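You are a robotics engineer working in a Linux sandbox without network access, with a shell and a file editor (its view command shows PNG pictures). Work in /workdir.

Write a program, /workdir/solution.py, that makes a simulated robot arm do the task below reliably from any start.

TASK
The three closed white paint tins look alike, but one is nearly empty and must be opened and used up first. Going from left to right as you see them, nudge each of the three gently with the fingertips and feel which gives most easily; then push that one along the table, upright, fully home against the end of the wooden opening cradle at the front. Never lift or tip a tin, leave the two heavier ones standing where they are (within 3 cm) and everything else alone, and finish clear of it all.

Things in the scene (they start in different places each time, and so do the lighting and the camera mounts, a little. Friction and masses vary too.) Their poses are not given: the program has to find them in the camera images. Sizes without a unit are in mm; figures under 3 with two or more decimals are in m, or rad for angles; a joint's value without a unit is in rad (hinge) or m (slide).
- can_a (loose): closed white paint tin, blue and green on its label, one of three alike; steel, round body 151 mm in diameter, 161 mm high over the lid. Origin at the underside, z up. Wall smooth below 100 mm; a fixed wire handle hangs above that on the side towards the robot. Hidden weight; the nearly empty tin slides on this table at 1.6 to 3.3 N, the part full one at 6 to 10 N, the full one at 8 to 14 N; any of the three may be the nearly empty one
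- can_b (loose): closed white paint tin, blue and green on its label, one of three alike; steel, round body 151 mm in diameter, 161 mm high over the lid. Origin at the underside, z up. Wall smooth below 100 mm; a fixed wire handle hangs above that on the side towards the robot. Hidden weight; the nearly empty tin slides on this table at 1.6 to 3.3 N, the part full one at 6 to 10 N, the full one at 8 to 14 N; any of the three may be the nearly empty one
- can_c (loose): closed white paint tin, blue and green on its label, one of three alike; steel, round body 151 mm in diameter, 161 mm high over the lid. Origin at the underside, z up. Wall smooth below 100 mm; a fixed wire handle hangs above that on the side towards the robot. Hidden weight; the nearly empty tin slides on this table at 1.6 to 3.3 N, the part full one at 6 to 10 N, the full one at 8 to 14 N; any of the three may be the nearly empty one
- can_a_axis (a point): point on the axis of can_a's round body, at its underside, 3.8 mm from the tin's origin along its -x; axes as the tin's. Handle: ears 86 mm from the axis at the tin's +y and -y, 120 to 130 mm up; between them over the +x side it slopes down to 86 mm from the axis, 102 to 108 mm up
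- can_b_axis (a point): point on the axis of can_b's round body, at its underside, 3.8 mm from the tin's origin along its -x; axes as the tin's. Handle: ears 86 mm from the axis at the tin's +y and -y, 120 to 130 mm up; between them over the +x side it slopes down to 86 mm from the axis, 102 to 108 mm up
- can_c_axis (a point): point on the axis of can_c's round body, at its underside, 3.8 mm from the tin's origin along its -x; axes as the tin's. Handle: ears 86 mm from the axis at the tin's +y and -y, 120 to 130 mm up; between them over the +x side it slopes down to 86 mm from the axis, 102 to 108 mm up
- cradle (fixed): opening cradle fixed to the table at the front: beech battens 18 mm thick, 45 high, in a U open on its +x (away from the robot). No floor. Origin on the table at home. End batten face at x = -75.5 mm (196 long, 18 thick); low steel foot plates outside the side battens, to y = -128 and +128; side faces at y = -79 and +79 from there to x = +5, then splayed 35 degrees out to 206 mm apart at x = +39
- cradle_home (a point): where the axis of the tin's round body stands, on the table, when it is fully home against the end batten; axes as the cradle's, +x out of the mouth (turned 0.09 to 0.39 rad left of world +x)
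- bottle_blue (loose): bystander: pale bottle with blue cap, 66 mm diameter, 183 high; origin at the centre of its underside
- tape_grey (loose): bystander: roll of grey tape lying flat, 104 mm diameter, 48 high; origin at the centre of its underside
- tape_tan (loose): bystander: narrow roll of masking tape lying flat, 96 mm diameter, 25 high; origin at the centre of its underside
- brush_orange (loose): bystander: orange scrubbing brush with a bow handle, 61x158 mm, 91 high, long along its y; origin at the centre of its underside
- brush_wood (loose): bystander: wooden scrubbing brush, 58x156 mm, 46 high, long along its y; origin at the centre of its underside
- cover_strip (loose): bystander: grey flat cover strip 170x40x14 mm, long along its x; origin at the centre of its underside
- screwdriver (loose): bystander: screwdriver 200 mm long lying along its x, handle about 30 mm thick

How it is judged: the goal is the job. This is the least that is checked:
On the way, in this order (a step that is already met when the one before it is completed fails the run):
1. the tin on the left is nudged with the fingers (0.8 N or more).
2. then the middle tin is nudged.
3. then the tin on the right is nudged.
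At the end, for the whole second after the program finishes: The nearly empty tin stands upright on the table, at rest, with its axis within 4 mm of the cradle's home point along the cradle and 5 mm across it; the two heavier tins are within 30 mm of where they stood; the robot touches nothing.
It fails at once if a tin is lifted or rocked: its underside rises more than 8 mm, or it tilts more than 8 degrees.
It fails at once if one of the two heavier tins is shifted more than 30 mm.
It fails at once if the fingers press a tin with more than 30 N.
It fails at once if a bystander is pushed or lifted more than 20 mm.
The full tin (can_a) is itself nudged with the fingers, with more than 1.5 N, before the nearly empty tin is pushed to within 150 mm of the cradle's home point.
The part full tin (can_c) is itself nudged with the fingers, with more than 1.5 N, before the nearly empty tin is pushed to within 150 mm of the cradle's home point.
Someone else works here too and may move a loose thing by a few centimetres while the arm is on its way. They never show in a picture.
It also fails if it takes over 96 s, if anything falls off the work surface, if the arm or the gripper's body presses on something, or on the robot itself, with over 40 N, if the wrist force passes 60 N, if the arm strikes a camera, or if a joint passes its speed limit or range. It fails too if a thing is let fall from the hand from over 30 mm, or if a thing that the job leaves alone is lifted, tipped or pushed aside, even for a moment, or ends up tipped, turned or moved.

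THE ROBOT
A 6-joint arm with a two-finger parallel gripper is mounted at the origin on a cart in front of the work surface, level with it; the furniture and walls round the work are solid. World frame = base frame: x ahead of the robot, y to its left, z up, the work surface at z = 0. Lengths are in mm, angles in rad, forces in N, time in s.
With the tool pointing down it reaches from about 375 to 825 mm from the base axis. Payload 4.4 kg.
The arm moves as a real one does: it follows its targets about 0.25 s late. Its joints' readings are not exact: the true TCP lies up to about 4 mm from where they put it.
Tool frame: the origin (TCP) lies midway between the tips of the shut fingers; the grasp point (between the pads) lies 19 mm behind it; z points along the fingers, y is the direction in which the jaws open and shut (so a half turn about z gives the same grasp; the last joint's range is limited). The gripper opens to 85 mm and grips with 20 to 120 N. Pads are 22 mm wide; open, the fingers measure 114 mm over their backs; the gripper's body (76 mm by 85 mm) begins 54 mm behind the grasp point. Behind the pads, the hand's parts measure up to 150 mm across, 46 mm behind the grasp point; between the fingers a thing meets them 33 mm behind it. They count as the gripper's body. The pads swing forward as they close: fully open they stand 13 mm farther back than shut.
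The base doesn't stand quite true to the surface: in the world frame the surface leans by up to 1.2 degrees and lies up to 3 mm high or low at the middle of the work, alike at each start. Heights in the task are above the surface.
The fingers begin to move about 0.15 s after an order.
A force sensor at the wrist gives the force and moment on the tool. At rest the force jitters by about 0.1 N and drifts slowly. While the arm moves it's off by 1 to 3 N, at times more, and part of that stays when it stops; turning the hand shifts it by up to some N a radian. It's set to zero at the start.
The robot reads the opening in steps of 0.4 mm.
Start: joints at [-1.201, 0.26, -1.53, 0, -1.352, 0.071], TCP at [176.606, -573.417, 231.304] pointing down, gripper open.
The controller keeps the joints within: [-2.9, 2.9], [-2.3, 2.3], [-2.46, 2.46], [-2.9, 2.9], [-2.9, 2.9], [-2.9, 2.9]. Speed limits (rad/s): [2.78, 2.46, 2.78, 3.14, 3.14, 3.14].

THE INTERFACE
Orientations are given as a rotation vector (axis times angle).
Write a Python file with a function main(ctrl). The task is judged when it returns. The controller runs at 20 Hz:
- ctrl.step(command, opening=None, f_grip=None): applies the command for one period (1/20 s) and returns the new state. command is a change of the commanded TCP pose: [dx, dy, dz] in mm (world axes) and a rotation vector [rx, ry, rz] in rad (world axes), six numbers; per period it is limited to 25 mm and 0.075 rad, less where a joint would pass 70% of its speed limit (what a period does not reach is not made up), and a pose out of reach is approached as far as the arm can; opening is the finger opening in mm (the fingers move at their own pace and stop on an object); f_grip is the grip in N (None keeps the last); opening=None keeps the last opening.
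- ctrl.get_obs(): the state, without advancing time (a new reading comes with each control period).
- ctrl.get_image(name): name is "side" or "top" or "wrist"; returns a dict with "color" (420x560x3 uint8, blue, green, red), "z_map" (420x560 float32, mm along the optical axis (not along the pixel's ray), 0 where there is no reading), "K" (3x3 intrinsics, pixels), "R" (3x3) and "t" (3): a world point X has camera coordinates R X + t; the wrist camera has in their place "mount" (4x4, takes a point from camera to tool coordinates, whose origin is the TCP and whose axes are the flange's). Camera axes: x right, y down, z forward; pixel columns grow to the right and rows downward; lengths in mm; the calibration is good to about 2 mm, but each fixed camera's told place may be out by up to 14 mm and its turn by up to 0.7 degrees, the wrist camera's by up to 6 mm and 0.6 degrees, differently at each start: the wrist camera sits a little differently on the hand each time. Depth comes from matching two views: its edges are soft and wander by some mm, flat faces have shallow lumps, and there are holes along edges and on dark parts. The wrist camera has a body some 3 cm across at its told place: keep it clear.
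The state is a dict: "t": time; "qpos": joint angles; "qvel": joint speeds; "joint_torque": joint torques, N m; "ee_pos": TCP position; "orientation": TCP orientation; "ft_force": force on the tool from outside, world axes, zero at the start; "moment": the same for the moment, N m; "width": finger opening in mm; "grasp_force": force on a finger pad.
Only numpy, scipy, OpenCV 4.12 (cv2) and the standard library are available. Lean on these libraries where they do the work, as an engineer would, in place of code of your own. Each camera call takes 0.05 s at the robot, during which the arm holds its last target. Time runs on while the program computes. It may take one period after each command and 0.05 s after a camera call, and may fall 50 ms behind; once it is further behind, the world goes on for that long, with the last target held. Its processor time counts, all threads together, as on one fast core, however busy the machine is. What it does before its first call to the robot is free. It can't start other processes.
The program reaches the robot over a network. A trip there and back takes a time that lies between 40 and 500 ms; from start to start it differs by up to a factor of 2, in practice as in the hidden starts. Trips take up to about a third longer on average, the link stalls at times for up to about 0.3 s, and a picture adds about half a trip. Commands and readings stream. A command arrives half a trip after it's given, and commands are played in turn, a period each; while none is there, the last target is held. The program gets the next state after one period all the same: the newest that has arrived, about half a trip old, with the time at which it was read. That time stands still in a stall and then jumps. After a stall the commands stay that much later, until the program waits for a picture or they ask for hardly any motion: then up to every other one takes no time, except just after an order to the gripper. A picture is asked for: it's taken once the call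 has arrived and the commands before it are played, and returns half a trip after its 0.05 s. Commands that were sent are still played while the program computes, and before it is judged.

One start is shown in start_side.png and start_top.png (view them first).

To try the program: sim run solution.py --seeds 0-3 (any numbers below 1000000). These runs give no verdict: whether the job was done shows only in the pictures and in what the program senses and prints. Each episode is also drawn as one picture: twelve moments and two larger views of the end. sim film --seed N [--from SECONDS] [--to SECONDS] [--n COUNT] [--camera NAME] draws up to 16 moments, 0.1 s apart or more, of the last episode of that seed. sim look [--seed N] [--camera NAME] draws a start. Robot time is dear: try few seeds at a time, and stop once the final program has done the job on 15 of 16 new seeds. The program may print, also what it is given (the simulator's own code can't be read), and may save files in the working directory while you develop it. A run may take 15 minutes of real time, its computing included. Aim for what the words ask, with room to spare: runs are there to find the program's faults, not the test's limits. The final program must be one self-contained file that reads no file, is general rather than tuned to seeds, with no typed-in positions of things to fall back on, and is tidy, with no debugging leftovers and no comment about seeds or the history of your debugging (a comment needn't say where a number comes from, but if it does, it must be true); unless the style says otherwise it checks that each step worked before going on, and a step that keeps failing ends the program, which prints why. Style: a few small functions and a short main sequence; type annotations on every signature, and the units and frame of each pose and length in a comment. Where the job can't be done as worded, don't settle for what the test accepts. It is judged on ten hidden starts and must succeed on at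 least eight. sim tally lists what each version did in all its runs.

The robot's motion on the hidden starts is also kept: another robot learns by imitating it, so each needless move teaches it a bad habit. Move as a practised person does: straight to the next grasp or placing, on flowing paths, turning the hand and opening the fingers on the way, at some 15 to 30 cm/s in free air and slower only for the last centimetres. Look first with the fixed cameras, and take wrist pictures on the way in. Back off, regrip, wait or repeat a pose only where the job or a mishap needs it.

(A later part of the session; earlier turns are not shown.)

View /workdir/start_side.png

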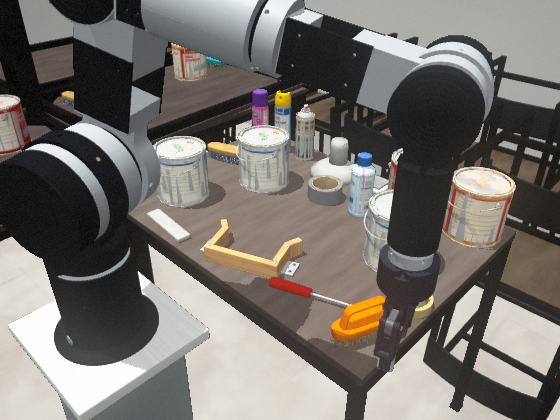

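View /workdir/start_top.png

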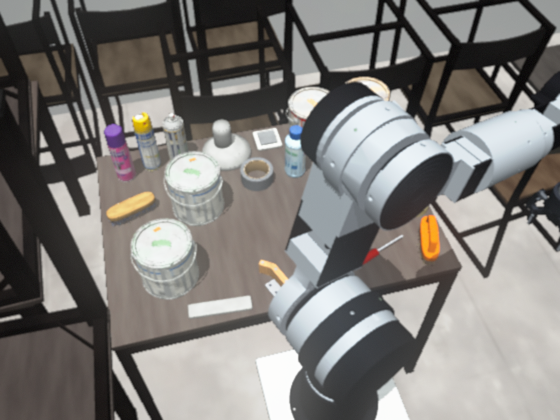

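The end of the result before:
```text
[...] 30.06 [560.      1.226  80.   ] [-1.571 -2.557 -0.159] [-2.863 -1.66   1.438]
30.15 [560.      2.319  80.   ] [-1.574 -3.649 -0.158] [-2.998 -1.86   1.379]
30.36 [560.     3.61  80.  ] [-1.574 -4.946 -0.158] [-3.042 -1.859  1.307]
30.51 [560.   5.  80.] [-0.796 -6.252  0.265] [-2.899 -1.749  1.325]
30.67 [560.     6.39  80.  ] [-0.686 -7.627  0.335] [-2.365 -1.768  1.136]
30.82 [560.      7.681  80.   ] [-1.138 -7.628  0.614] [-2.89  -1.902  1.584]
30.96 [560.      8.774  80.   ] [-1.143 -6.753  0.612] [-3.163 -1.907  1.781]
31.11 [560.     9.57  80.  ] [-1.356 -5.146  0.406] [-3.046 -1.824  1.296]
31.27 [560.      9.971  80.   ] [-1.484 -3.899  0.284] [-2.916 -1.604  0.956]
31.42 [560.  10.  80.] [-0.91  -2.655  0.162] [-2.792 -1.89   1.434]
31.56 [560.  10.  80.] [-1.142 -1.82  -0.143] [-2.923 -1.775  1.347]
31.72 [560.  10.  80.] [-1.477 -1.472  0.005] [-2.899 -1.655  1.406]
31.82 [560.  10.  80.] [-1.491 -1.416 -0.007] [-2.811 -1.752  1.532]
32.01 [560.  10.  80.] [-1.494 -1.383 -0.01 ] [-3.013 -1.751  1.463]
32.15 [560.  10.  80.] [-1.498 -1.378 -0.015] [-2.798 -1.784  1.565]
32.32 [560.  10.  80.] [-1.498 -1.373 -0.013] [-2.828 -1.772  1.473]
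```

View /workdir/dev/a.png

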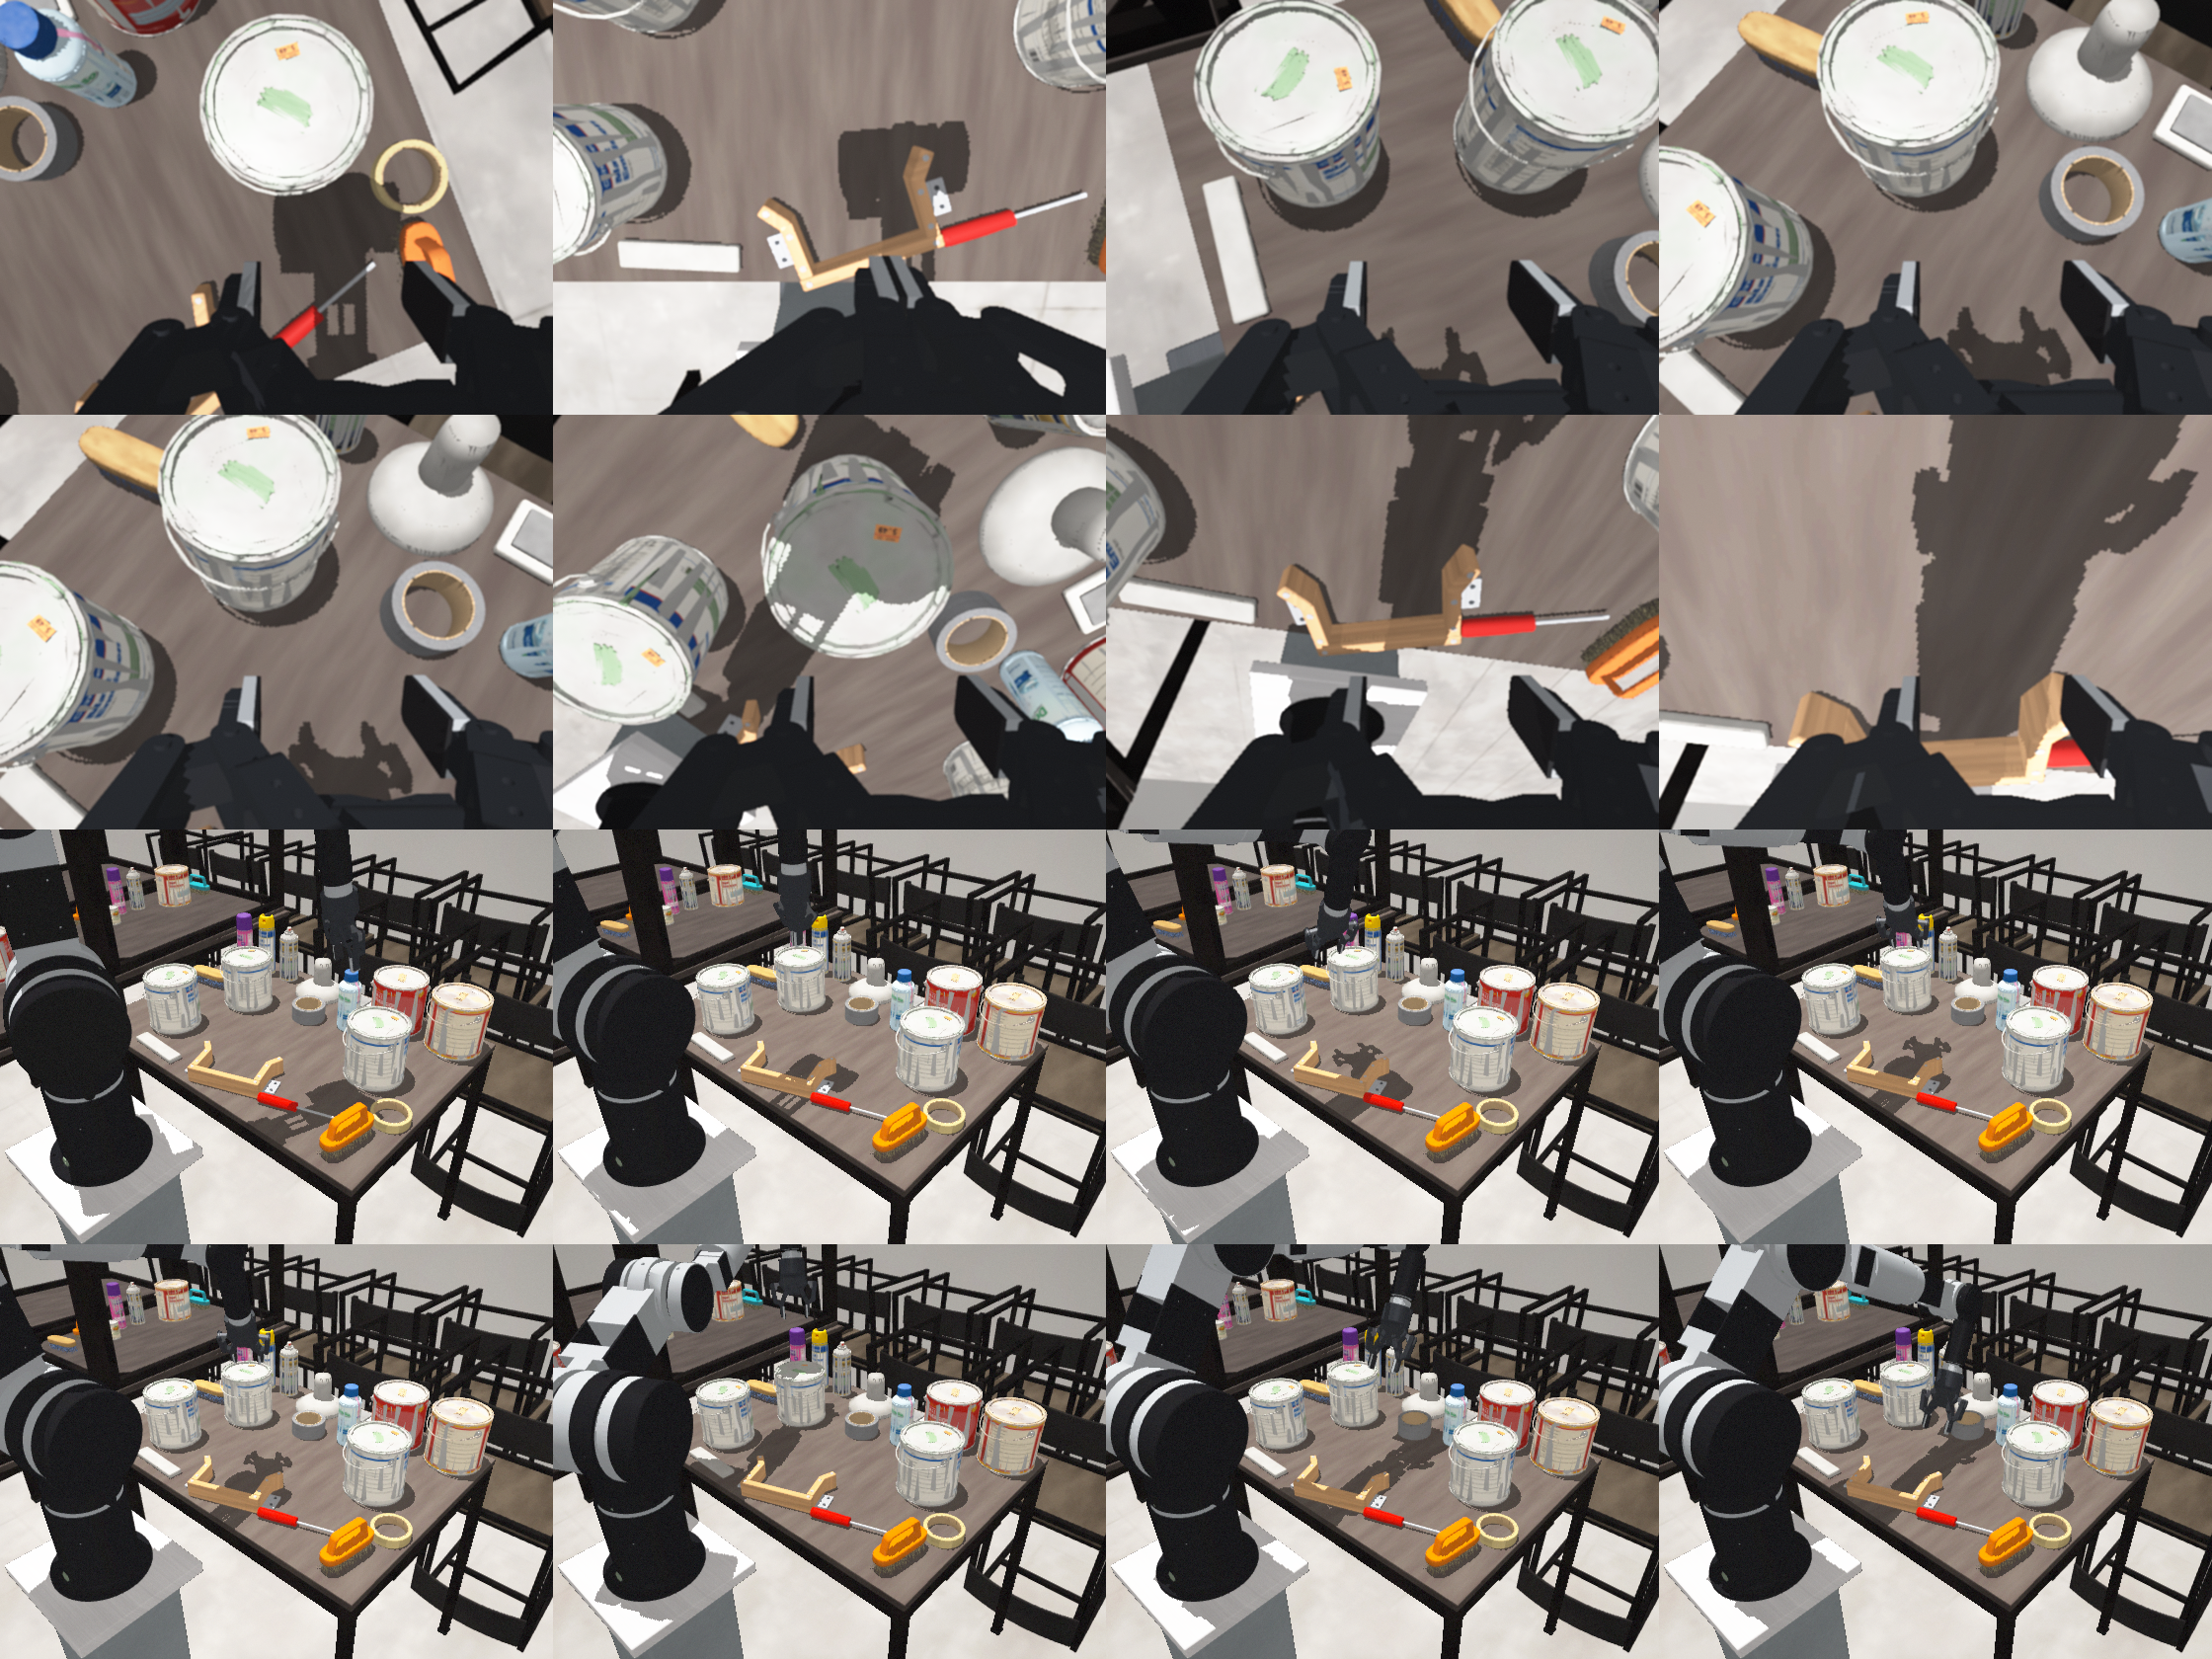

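```bash
cd /workdir; cat > dev/lib.py <<'E'
import numpy as np,cv2
from scipy.spatial.transform import Rotation as Ro
def cloud(im,obs=None):
    z=im['z_map'];v,u=np.nonzero(z>0);K=im['K']
    p=np.c_[(u-K[0,2])/K[0,0],(v-K[1,2])/K[1,1],np.ones(len(u))]*z[v,u,None]
    if 'mount' in im:
        p=p@im['mount'][:3,:3].T+im['mount'][:3,3]
        if obs is not None:p=Ro.from_rotvec(obs['orientation']).apply(p)+obs['ee_pos']
        return p,im['color'][v,u]
    return (p-im['t'])@im['R'],im['color'][v,u]
def ortho(P,C=None,x=(150,1050),y=(-600,600),z=(-30,260),s=2):
    m=(P[:,2]>z[0])&(P[:,2]<z[1])&(P[:,0]>x[0])&(P[:,0]<x[1])&(P[:,1]>y[0])&(P[:,1]<y[1])
    if C is None:C=cv2.applyColorMap(np.clip((P[:,2]-z[0])/(z[1]-z[0])*255,0,255).astype(np.uint8)[:,None],cv2.COLORMAP_JET)[:,0]
    P=P[m];C=C[m];o=np.argsort(P[:,2]);P=P[o];C=C[o]
    img=np.zeros((int((x[1]-x[0])/s)+1,int((y[1]-y[0])/s)+1,3),np.uint8)
    img[((x[1]-P[:,0])/s).astype(int),((y[1]-P[:,1])/s).astype(int)]=C
    for a in range(-1000,1500,100):
        cv2.putText(img,'_'+str(a),(0,int((x[1]-a)/s)),0,.35,(255,255,255));cv2.putText(img,'|'+str(a),(int((y[1]-a)/s),img.shape[0]-4),0,.35,(255,255,255))
    return img
E
cat > dev/ex2.py <<'E'
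import numpy as np, pickle, time
from scipy.spatial.transform import Rotation as Ro
def ori(yaw,tilt=0):
    return Ro.from_euler('z',yaw)*Ro.from_euler('y',-tilt)*Ro.from_euler('x',np.pi)
def main(ctrl):
    o=ctrl.get_obs();S={'p':o['ee_pos'].copy(),'R':Ro.from_rotvec(o['orientation'])}
    L=[];I=[]
    def step(p,R,op=None):
        o=ctrl.step(np.r_[p-S['p'],(R*S['R'].inv()).as_rotvec()],opening=op);S['p']=p;S['R']=R
        L.append((dict(o),p.copy(),R.as_rotvec()));return o
    def move(p,R,v=200,op=None):
        p=np.array(p,float);p0=S['p'];R0=S['R'];rv=(R*R0.inv()).as_rotvec()
        n=int(max(np.linalg.norm(p-p0)/v,np.linalg.norm(rv)/0.7)*1.5*20)+2
        for i in range(1,n+1):
            s=i/n;s=s*s*(3-2*s);step(p0+s*(p-p0),Ro.from_rotvec(rv*s)*R0,op)
    def hold(n,op=None):
        for i in range(n):step(S['p'],S['R'],op)
    def pics():
        hold(12);d={n:ctrl.get_image(n) for n in('wrist','side','top')};d['obs']=ctrl.get_obs();I.append(d)
    move([20,-520,480],ori(0.73-np.pi/2),op=70);pics()
    move([20,-520,480],ori(0.73));pics()
    move([350,-350,330],ori(-0.3));
    move([450,150,330],ori(1.5,.7));pics()
    move([600,150,330],ori(1.,.7));pics()
    move([520,0,120],ori(.2,-0.6));pics()
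    move([400,-10,120],ori(.2,-0.6));
    move([380,-15,30],ori(.2,-0.6));hold(15)
    f0=L[-1][0]['ft_force'];n0=len(L)
    for i in range(300):
        o=step(S['p']+np.array([-.98,-.2,0])*.4,S['R'])
        if np.linalg.norm(o['ft_force']-f0)>12:break
    hold(30)
    move(S['p']+[20,4,0],S['R'],v=20);hold(10)
    for l in L[n0:][-130:]:print(round(l[0]['t'],2),l[1].round(1),l[0]['ee_pos'].round(1),(l[0]['ft_force']-f0).round(1))
    pickle.dump((L,I),open('/workdir/dev/ex2.pkl','wb'))
E
sim run dev/ex2.py --seeds 1
cat > dev/v2.py <<'E'
import sys;sys.path.insert(0,'dev')
from lib import *
import pickle
L,I=pickle.load(open('dev/ex2.pkl','rb'))
cv2.imwrite('dev/a.png',np.hstack([cv2.resize(d['side']['color'][:300,130:430],None,fx=3,fy=3,interpolation=cv2.INTER_CUBIC) for d in I[:2]]))
P=np.vstack([cloud(d[n],d['obs'])[0] for d in I[:1] for n in('side','top')]+[cloud(d['wrist'],d['obs'])[0] for d in I[2:4]])
cv2.imwrite('dev/b.png',ortho(P,None,(-100,1300),(-700,1100),(-30,700),2))
E
python3 dev/v2.py
```

View /workdir/dev/a.png

View /workdir/dev/b.png

```text
seed 1: ran (35.28 s)
  peaks (forces smoothed over 0.04 s; joint_speed as a share of its limit): {'wrist_N': 27.7, 'joint_speed': 0.28}
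  printed:
    27.45 [360.4 -19.   30. ] [363.6 -18.5  30.5] [ 0.   0.1 -0.3]
    27.49 [360.  -19.1  30. ] [363.2 -18.6  30.5] [-0.2 -0.1  0. ]
    27.55 [359.6 -19.2  30. ] [362.8 -18.7  30.5] [ 0.  -0.3  0. ]
    27.6 [359.2 -19.2  30. ] [362.5 -18.7  30.6] [ 0.1 -0.1  0.1]
    27.65 [358.8 -19.3  30. ] [362.1 -18.8  30.6] [-0.  -0.2 -0.1]
    27.68 [358.4 -19.4  30. ] [361.9 -18.8  30.6] [-0.1 -0.2  0.3]
    27.74 [358.  -19.5  30. ] [361.5 -19.3  30.7] [-0.2 -0.2  0.3]
    27.8 [357.7 -19.6  30. ] [361.1 -19.5  30.7] [-0.2 -0.2 -0. ]
    27.85 [357.3 -19.6  30. ] [360.7 -19.5  30.7] [-0.1  0.1  0.2]
    27.9 [356.9 -19.7  30. ] [360.3 -19.6  30.6] [ 0.  -0.1 -0.1]
    27.94 [356.5 -19.8  30. ] [359.9 -19.6  30.6] [0.  0.  0.1]
    28.0 [356.1 -19.9  30. ] [359.4 -19.7  30.6] [-0.  -0.2  0.1]
    28.05 [355.7 -20.   30. ] [359.  -19.8  30.6] [0.2 0.  0.1]
    28.09 [355.3 -20.   30. ] [358.7 -19.8  30.6] [ 0.2 -0.   0.2]
    28.15 [354.9 -20.1  30. ] [358.3 -19.9  30.6] [0.2 0.2 0.1]
    28.2 [354.5 -20.2  30. ] [357.9 -20.   30.6] [ 0.   0.1 -0. ]
    28.25 [354.1 -20.3  30. ] [357.5 -20.1  30.6] [ 0.  -0.2 -0. ]
    28.3 [353.7 -20.4  30. ] [357.1 -20.1  30.6] [ 0.2 -0.2 -0. ]
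    28.35 [353.3 -20.4  30. ] [356.7 -20.2  30.6] [ 0.3 -0.2  0. ]
    28.35 [353.  -20.5  30. ] [356.7 -20.2  30.6] [ 0.3 -0.2  0. ]
    28.45 [352.6 -20.6  30. ] [355.9 -20.3  30.6] [ 0.  -0.3  0.1]
    28.5 [352.2 -20.7  30. ] [355.5 -20.4  30.6] [ 0.3 -0.2  0.3]
    28.55 [351.8 -20.8  30. ] [355.1 -20.5  30.6] [-0.  -0.4  0.1]
    28.6 [351.4 -20.8  30. ] [354.7 -20.5  30.6] [ 0.  -0.4  0.2]
    28.65 [351.  -20.9  30. ] [354.3 -20.6  30.6] [-0.2 -0.4  0.1]
    28.69 [350.6 -21.   30. ] [354.  -20.6  30.6] [-0.1 -0.2  0. ]
    28.75 [350.2 -21.1  30. ] [353.5 -20.7  30.6] [-0.  -0.1  0.2]
    28.79 [349.8 -21.2  30. ] [353.2 -20.8  30.6] [ 0.1 -0.1  0.2]
    28.85 [349.4 -21.2  30. ] [352.7 -20.9  30.6] [ 0.  -0.2 -0. ]
    28.89 [349.  -21.3  30. ] [352.4 -20.9  30.6] [ 0.  -0.1  0.2]
    28.95 [348.6 -21.4  30. ] [351.9 -21.   30.6] [-0.  0.  0.]
    29.0 [348.2 -21.5  30. ] [351.5 -21.1  30.6] [0.2 0.1 0.2]
    29.05 [347.9 -21.6  30. ] [351.2 -21.1  30.6] [ 0.2  0.  -0.1]
    29.1 [347.5 -21.6  30. ] [350.8 -21.2  30.6] [ 0.1  0.  -0.2]
    29.15 [347.1 -21.7  30. ] [350.4 -21.3  30.6] [ 0.1  0.1 -0.1]
    29.2 [346.7 -21.8  30. ] [350.  -21.3  30.6] [-0.  -0.   0.1]
    29.25 [346.3 -21.9  30. ] [349.6 -21.4  30.6] [-0.1  0.  -0. ]
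    29.3 [345.9 -22.   30. ] [349.2 -21.4  30.6] [-0.2 -0.1 -0. ]
    29.35 [345.5 -22.   30. ] [348.8 -21.5  30.6] [-0.1 -0.2  0. ]
    29.4 [345.1 -22.1  30. ] [348.4 -21.6  30.5] [-0.2  0.1 -0. ]
    29.45 [344.7 -22.2  30. ] [348.  -21.7  30.5] [ 0.  -0.1  0.1]
    29.5 [344.3 -22.3  30. ] [347.6 -21.7  30.5] [-0.1  0.   0. ]
    29.55 [343.9 -22.4  30. ] [347.2 -21.8  30.5] [0.  0.  0.2]
    29.6 [343.5 -22.4  30. ] [346.8 -21.8  30.5] [ 0.3 -0.1  0.2]
    29.64 [343.2 -22.5  30. ] [346.5 -21.9  30.5] [ 0.1 -0.   0. ]
    29.7 [342.8 -22.6  30. ] [346.1 -22.4  30.6] [ 0.2 -0.1 -0.1]
    29.74 [342.4 -22.7  30. ] [345.8 -22.5  30.6] [-0.1 -0.1  0.1]
    29.8 [342.  -22.8  30. ] [345.3 -22.6  30.6] [-0.2 -0.2 -0. ]
    29.85 [341.6 -22.8  30. ] [344.9 -22.7  30.6] [ 0.2 -0.1  0.1]
    29.9 [341.2 -22.9  30. ] [344.6 -22.7  30.6] [ 0.  -0.1  0. ]
    29.95 [340.8 -23.   30. ] [344.2 -22.8  30.6] [ 0.2 -0.  -0.1]
    30.0 [340.4 -23.1  30. ] [343.8 -22.8  30.6] [ 1.7  0.2 -0. ]
    30.04 [340.  -23.2  30. ] [343.7 -22.9  30.5] [3.9 0.5 0.9]
    30.1 [339.6 -23.2  30. ] [343.5 -22.9  30.5] [6.  1.  1.2]
    30.15 [339.2 -23.3  30. ] [343.4 -22.9  30.5] [7.6 1.2 1.2]
    30.2 [338.8 -23.4  30. ] [343.4 -22.9  30.5] [9.2 1.6 0.8]
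    30.25 [338.4 -23.5  30. ] [343.3 -23.   30.5] [11.   2.1  1.3]
    30.3 [338.1 -23.6  30. ] [343.2 -23.   30.5] [13.2  2.4  1.5]
    30.34 [338.1 -23.6  30. ] [343.1 -23.   30.5] [14.8  2.7  1.5]
    30.4 [338.1 -23.6  30. ] [343.  -23.   30.5] [17.1  3.2  1.7]
    30.45 [338.1 -23.6  30. ] [342.9 -23.   30.5] [18.8  3.4  1.9]
    30.5 [338.1 -23.6  30. ] [342.8 -23.1  30.5] [20.7  3.8  2.2]
    30.55 [338.1 -23.6  30. ] [342.8 -23.1  30.5] [22.6  4.1  2.5]
    30.59 [338.1 -23.6  30. ] [342.7 -23.1  30.5] [24.1  4.2  2.5]
    30.65 [338.1 -23.6  30. ] [342.7 -23.1  30.5] [25.5  4.6  2.2]
    30.7 [338.1 -23.6  30. ] [342.6 -23.1  30.6] [25.9  4.7  1.5]
    30.75 [338.1 -23.6  30. ] [342.6 -23.1  30.6] [26.1  4.7  1. ]
    30.78 [338.1 -23.6  30. ] [342.6 -23.1  30.6] [26.3  4.8  1.1]
    30.85 [338.1 -23.6  30. ] [342.6 -23.2  30.6] [25.7  6.8  0.4]
    30.9 [338.1 -23.6  30. ] [342.6 -23.3  30.6] [26.3  7.6  0.9]
    30.94 [338.1 -23.6  30. ] [342.6 -23.3  30.6] [26.6  7.6  1. ]
    31.0 [338.1 -23.6  30. ] [342.6 -23.3  30.6] [26.7  7.6  1.2]
    31.04 [338.1 -23.6  30. ] [342.6 -23.3  30.6] [26.5  7.6  1.2]
    31.1 [338.1 -23.6  30. ] [342.6 -23.3  30.6] [26.7  7.5  1.3]
    31.15 [338.1 -23.6  30. ] [342.6 -23.3  30.6] [26.6  7.7  1.3]
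    31.18 [338.1 -23.6  30. ] [342.6 -23.3  30.6] [26.7  7.6  1.3]
    31.25 [338.1 -23.6  30. ] [342.6 -23.3  30.6] [26.7  7.7  1.3]
    31.3 [338.1 -23.6  30. ] [342.6 -23.3  30.6] [26.6  7.5  1.3]
    31.35 [338.1 -23.6  30. ] [342.6 -23.3  30.6] [26.6  7.6  1.4]
    31.4 [338.1 -23.6  30. ] [342.6 -23.3  30.6] [26.6  7.6  1.2]
    31.44 [338.1 -23.6  30. ] [342.6 -23.3  30.6] [26.7  7.5  1.3]
    31.5 [338.1 -23.6  30. ] [342.6 -23.3  30.6] [26.5  7.5  1.4]
    31.55 [338.1 -23.6  30. ] [342.6 -23.3  30.6] [26.6  7.6  1.4]
    31.6 [338.1 -23.6  30. ] [342.6 -23.3  30.6] [26.5  7.5  1.3]
    31.65 [338.1 -23.6  30. ] [342.6 -23.3  30.6] [26.5  7.7  1.4]
    31.7 [338.1 -23.6  30. ] [342.6 -23.3  30.6] [26.5  7.5  1.4]
    31.75 [338.1 -23.6  30. ] [342.6 -23.3  30.6] [26.6  7.5  1.3]
    31.8 [338.1 -23.6  30. ] [342.6 -23.3  30.6] [26.6  7.6  1.3]
    31.84 [338.1 -23.5  30. ] [342.6 -23.3  30.6] [26.6  7.5  1.4]
    31.9 [338.3 -23.5  30. ] [342.6 -23.3  30.6] [26.6  7.5  1.2]
    31.94 [338.6 -23.5  30. ] [342.6 -23.3  30.6] [26.6  7.5  1.2]
    32.0 [338.9 -23.4  30. ] [342.6 -23.3  30.6] [26.6  7.6  1.3]
    32.05 [339.4 -23.3  30. ] [342.6 -23.3  30.6] [26.6  7.6  1.3]
    32.1 [339.9 -23.2  30. ] [342.6 -23.3  30.6] [26.5  7.5  1.2]
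    32.14 [340.5 -23.1  30. ] [342.6 -23.3  30.6] [26.7  7.6  1.3]
    32.2 [341.2 -22.9  30. ] [342.6 -23.3  30.6] [26.6  7.6  1.3]
    32.23 [341.9 -22.8  30. ] [342.6 -23.3  30.6] [26.6  7.5  1.5]
    32.3 [342.7 -22.6  30. ] [342.6 -23.3  30.6] [26.5  7.5  1.3]
    32.35 [343.5 -22.5  30. ] [342.6 -23.3  30.6] [26.6  7.6  1.4]
    32.4 [344.4 -22.3  30. ] [342.6 -23.3  30.6] [26.6  7.5  1.3]
    32.45 [345.3 -22.1  30. ] [342.6 -23.3  30.6] [26.5  7.6  1.2]
    32.5 [346.2 -21.9  30. ] [342.6 -23.3  30.6] [26.6  7.5  1.3]
    32.55 [347.1 -21.7  30. ] [342.8 -23.3  30.6] [20.3  6.6 -0.3]
    32.6 [348.1 -21.6  30. ] [343.2 -23.2  30.7] [11.3  4.9 -0.7]
    32.64 [349.  -21.4  30. ] [343.6 -23.1  30.6] [5.1 3.8 0.7]
    32.7 [349.9 -21.2  30. ] [343.9 -23.1  30.4] [1.1 1.7 1.4]
    32.75 [350.8 -21.   30. ] [343.9 -23.1  30.5] [0.3 1.1 0.6]
    32.8 [351.7 -20.8  30. ] [344.4 -23.1  30.7] [-0.4  0.1  0.3]
    32.85 [352.6 -20.7  30. ] [345.5 -23.   30.7] [-0.2 -0.2  0.5]
    32.89 [353.4 -20.5  30. ] [346.7 -22.8  30.7] [-0.1  0.2  0.5]
    32.95 [354.2 -20.3  30. ] [348.5 -22.7  30.5] [-0.2  0.1  0.6]
    33.0 [354.9 -20.2  30. ] [349.7 -22.5  30.3] [-0.5  0.1  0.6]
    33.05 [355.6 -20.1  30. ] [350.7 -22.4  30.2] [-0.2 -0.   0.4]
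    33.1 [356.2 -19.9  30. ] [351.5 -22.3  30. ] [-0.4 -0.2  0. ]
    33.15 [356.7 -19.8  30. ] [352.2 -22.3  30. ] [-0.4  0.   0.2]
    33.2 [357.2 -19.7  30. ] [352.9 -22.2  30.1] [-0.1 -0.3  0.2]
    33.25 [357.6 -19.7  30. ] [353.7 -22.1  30.2] [-0.1 -0.4  0.6]
    33.3 [357.8 -19.6  30. ] [354.6 -22.   30.4] [ 0.1 -0.2  0.4]
    33.35 [358.  -19.6  30. ] [355.4 -21.9  30.6] [-0.3 -0.2  0.1]
    33.4 [358.1 -19.6  30. ] [356.2 -21.8  30.7] [-0.3 -0.3 -0.2]
    33.45 [358.1 -19.6  30. ] [356.9 -21.8  30.8] [ 0.1 -0.1  0.3]
    33.5 [358.1 -19.6  30. ] [357.4 -21.7  30.8] [-0.2 -0.1  0.2]
    33.55 [358.1 -19.6  30. ] [357.7 -21.7  30.8] [-0.3  0.2  0.1]
    33.6 [358.1 -19.6  30. ] [357.9 -21.6  30.7] [-0.3 -0.1  0.1]
    33.63 [358.1 -19.6  30. ] [358.  -21.5  30.7] [-0.2 -0.3  0.3]
    33.7 [358.1 -19.6  30. ] [358.1 -21.2  30.6] [-0.1 -0.1  0.3]
    33.75 [358.1 -19.6  30. ] [358.  -20.6  30.5] [-0.3  0.1 -0.1]
    33.8 [358.1 -19.6  30. ] [358.  -20.3  30.5] [-0.  -0.1  0.2]
    33.85 [358.1 -19.6  30. ] [358.  -20.2  30.6] [ 0.1 -0.1  0.2]
    33.9 [358.1 -19.6  30. ] [358.  -20.1  30.6] [-0.2 -0.1  0.2]
seed 1 drawn, picture: /workdir/pics/film_8_1.png
1 run
```

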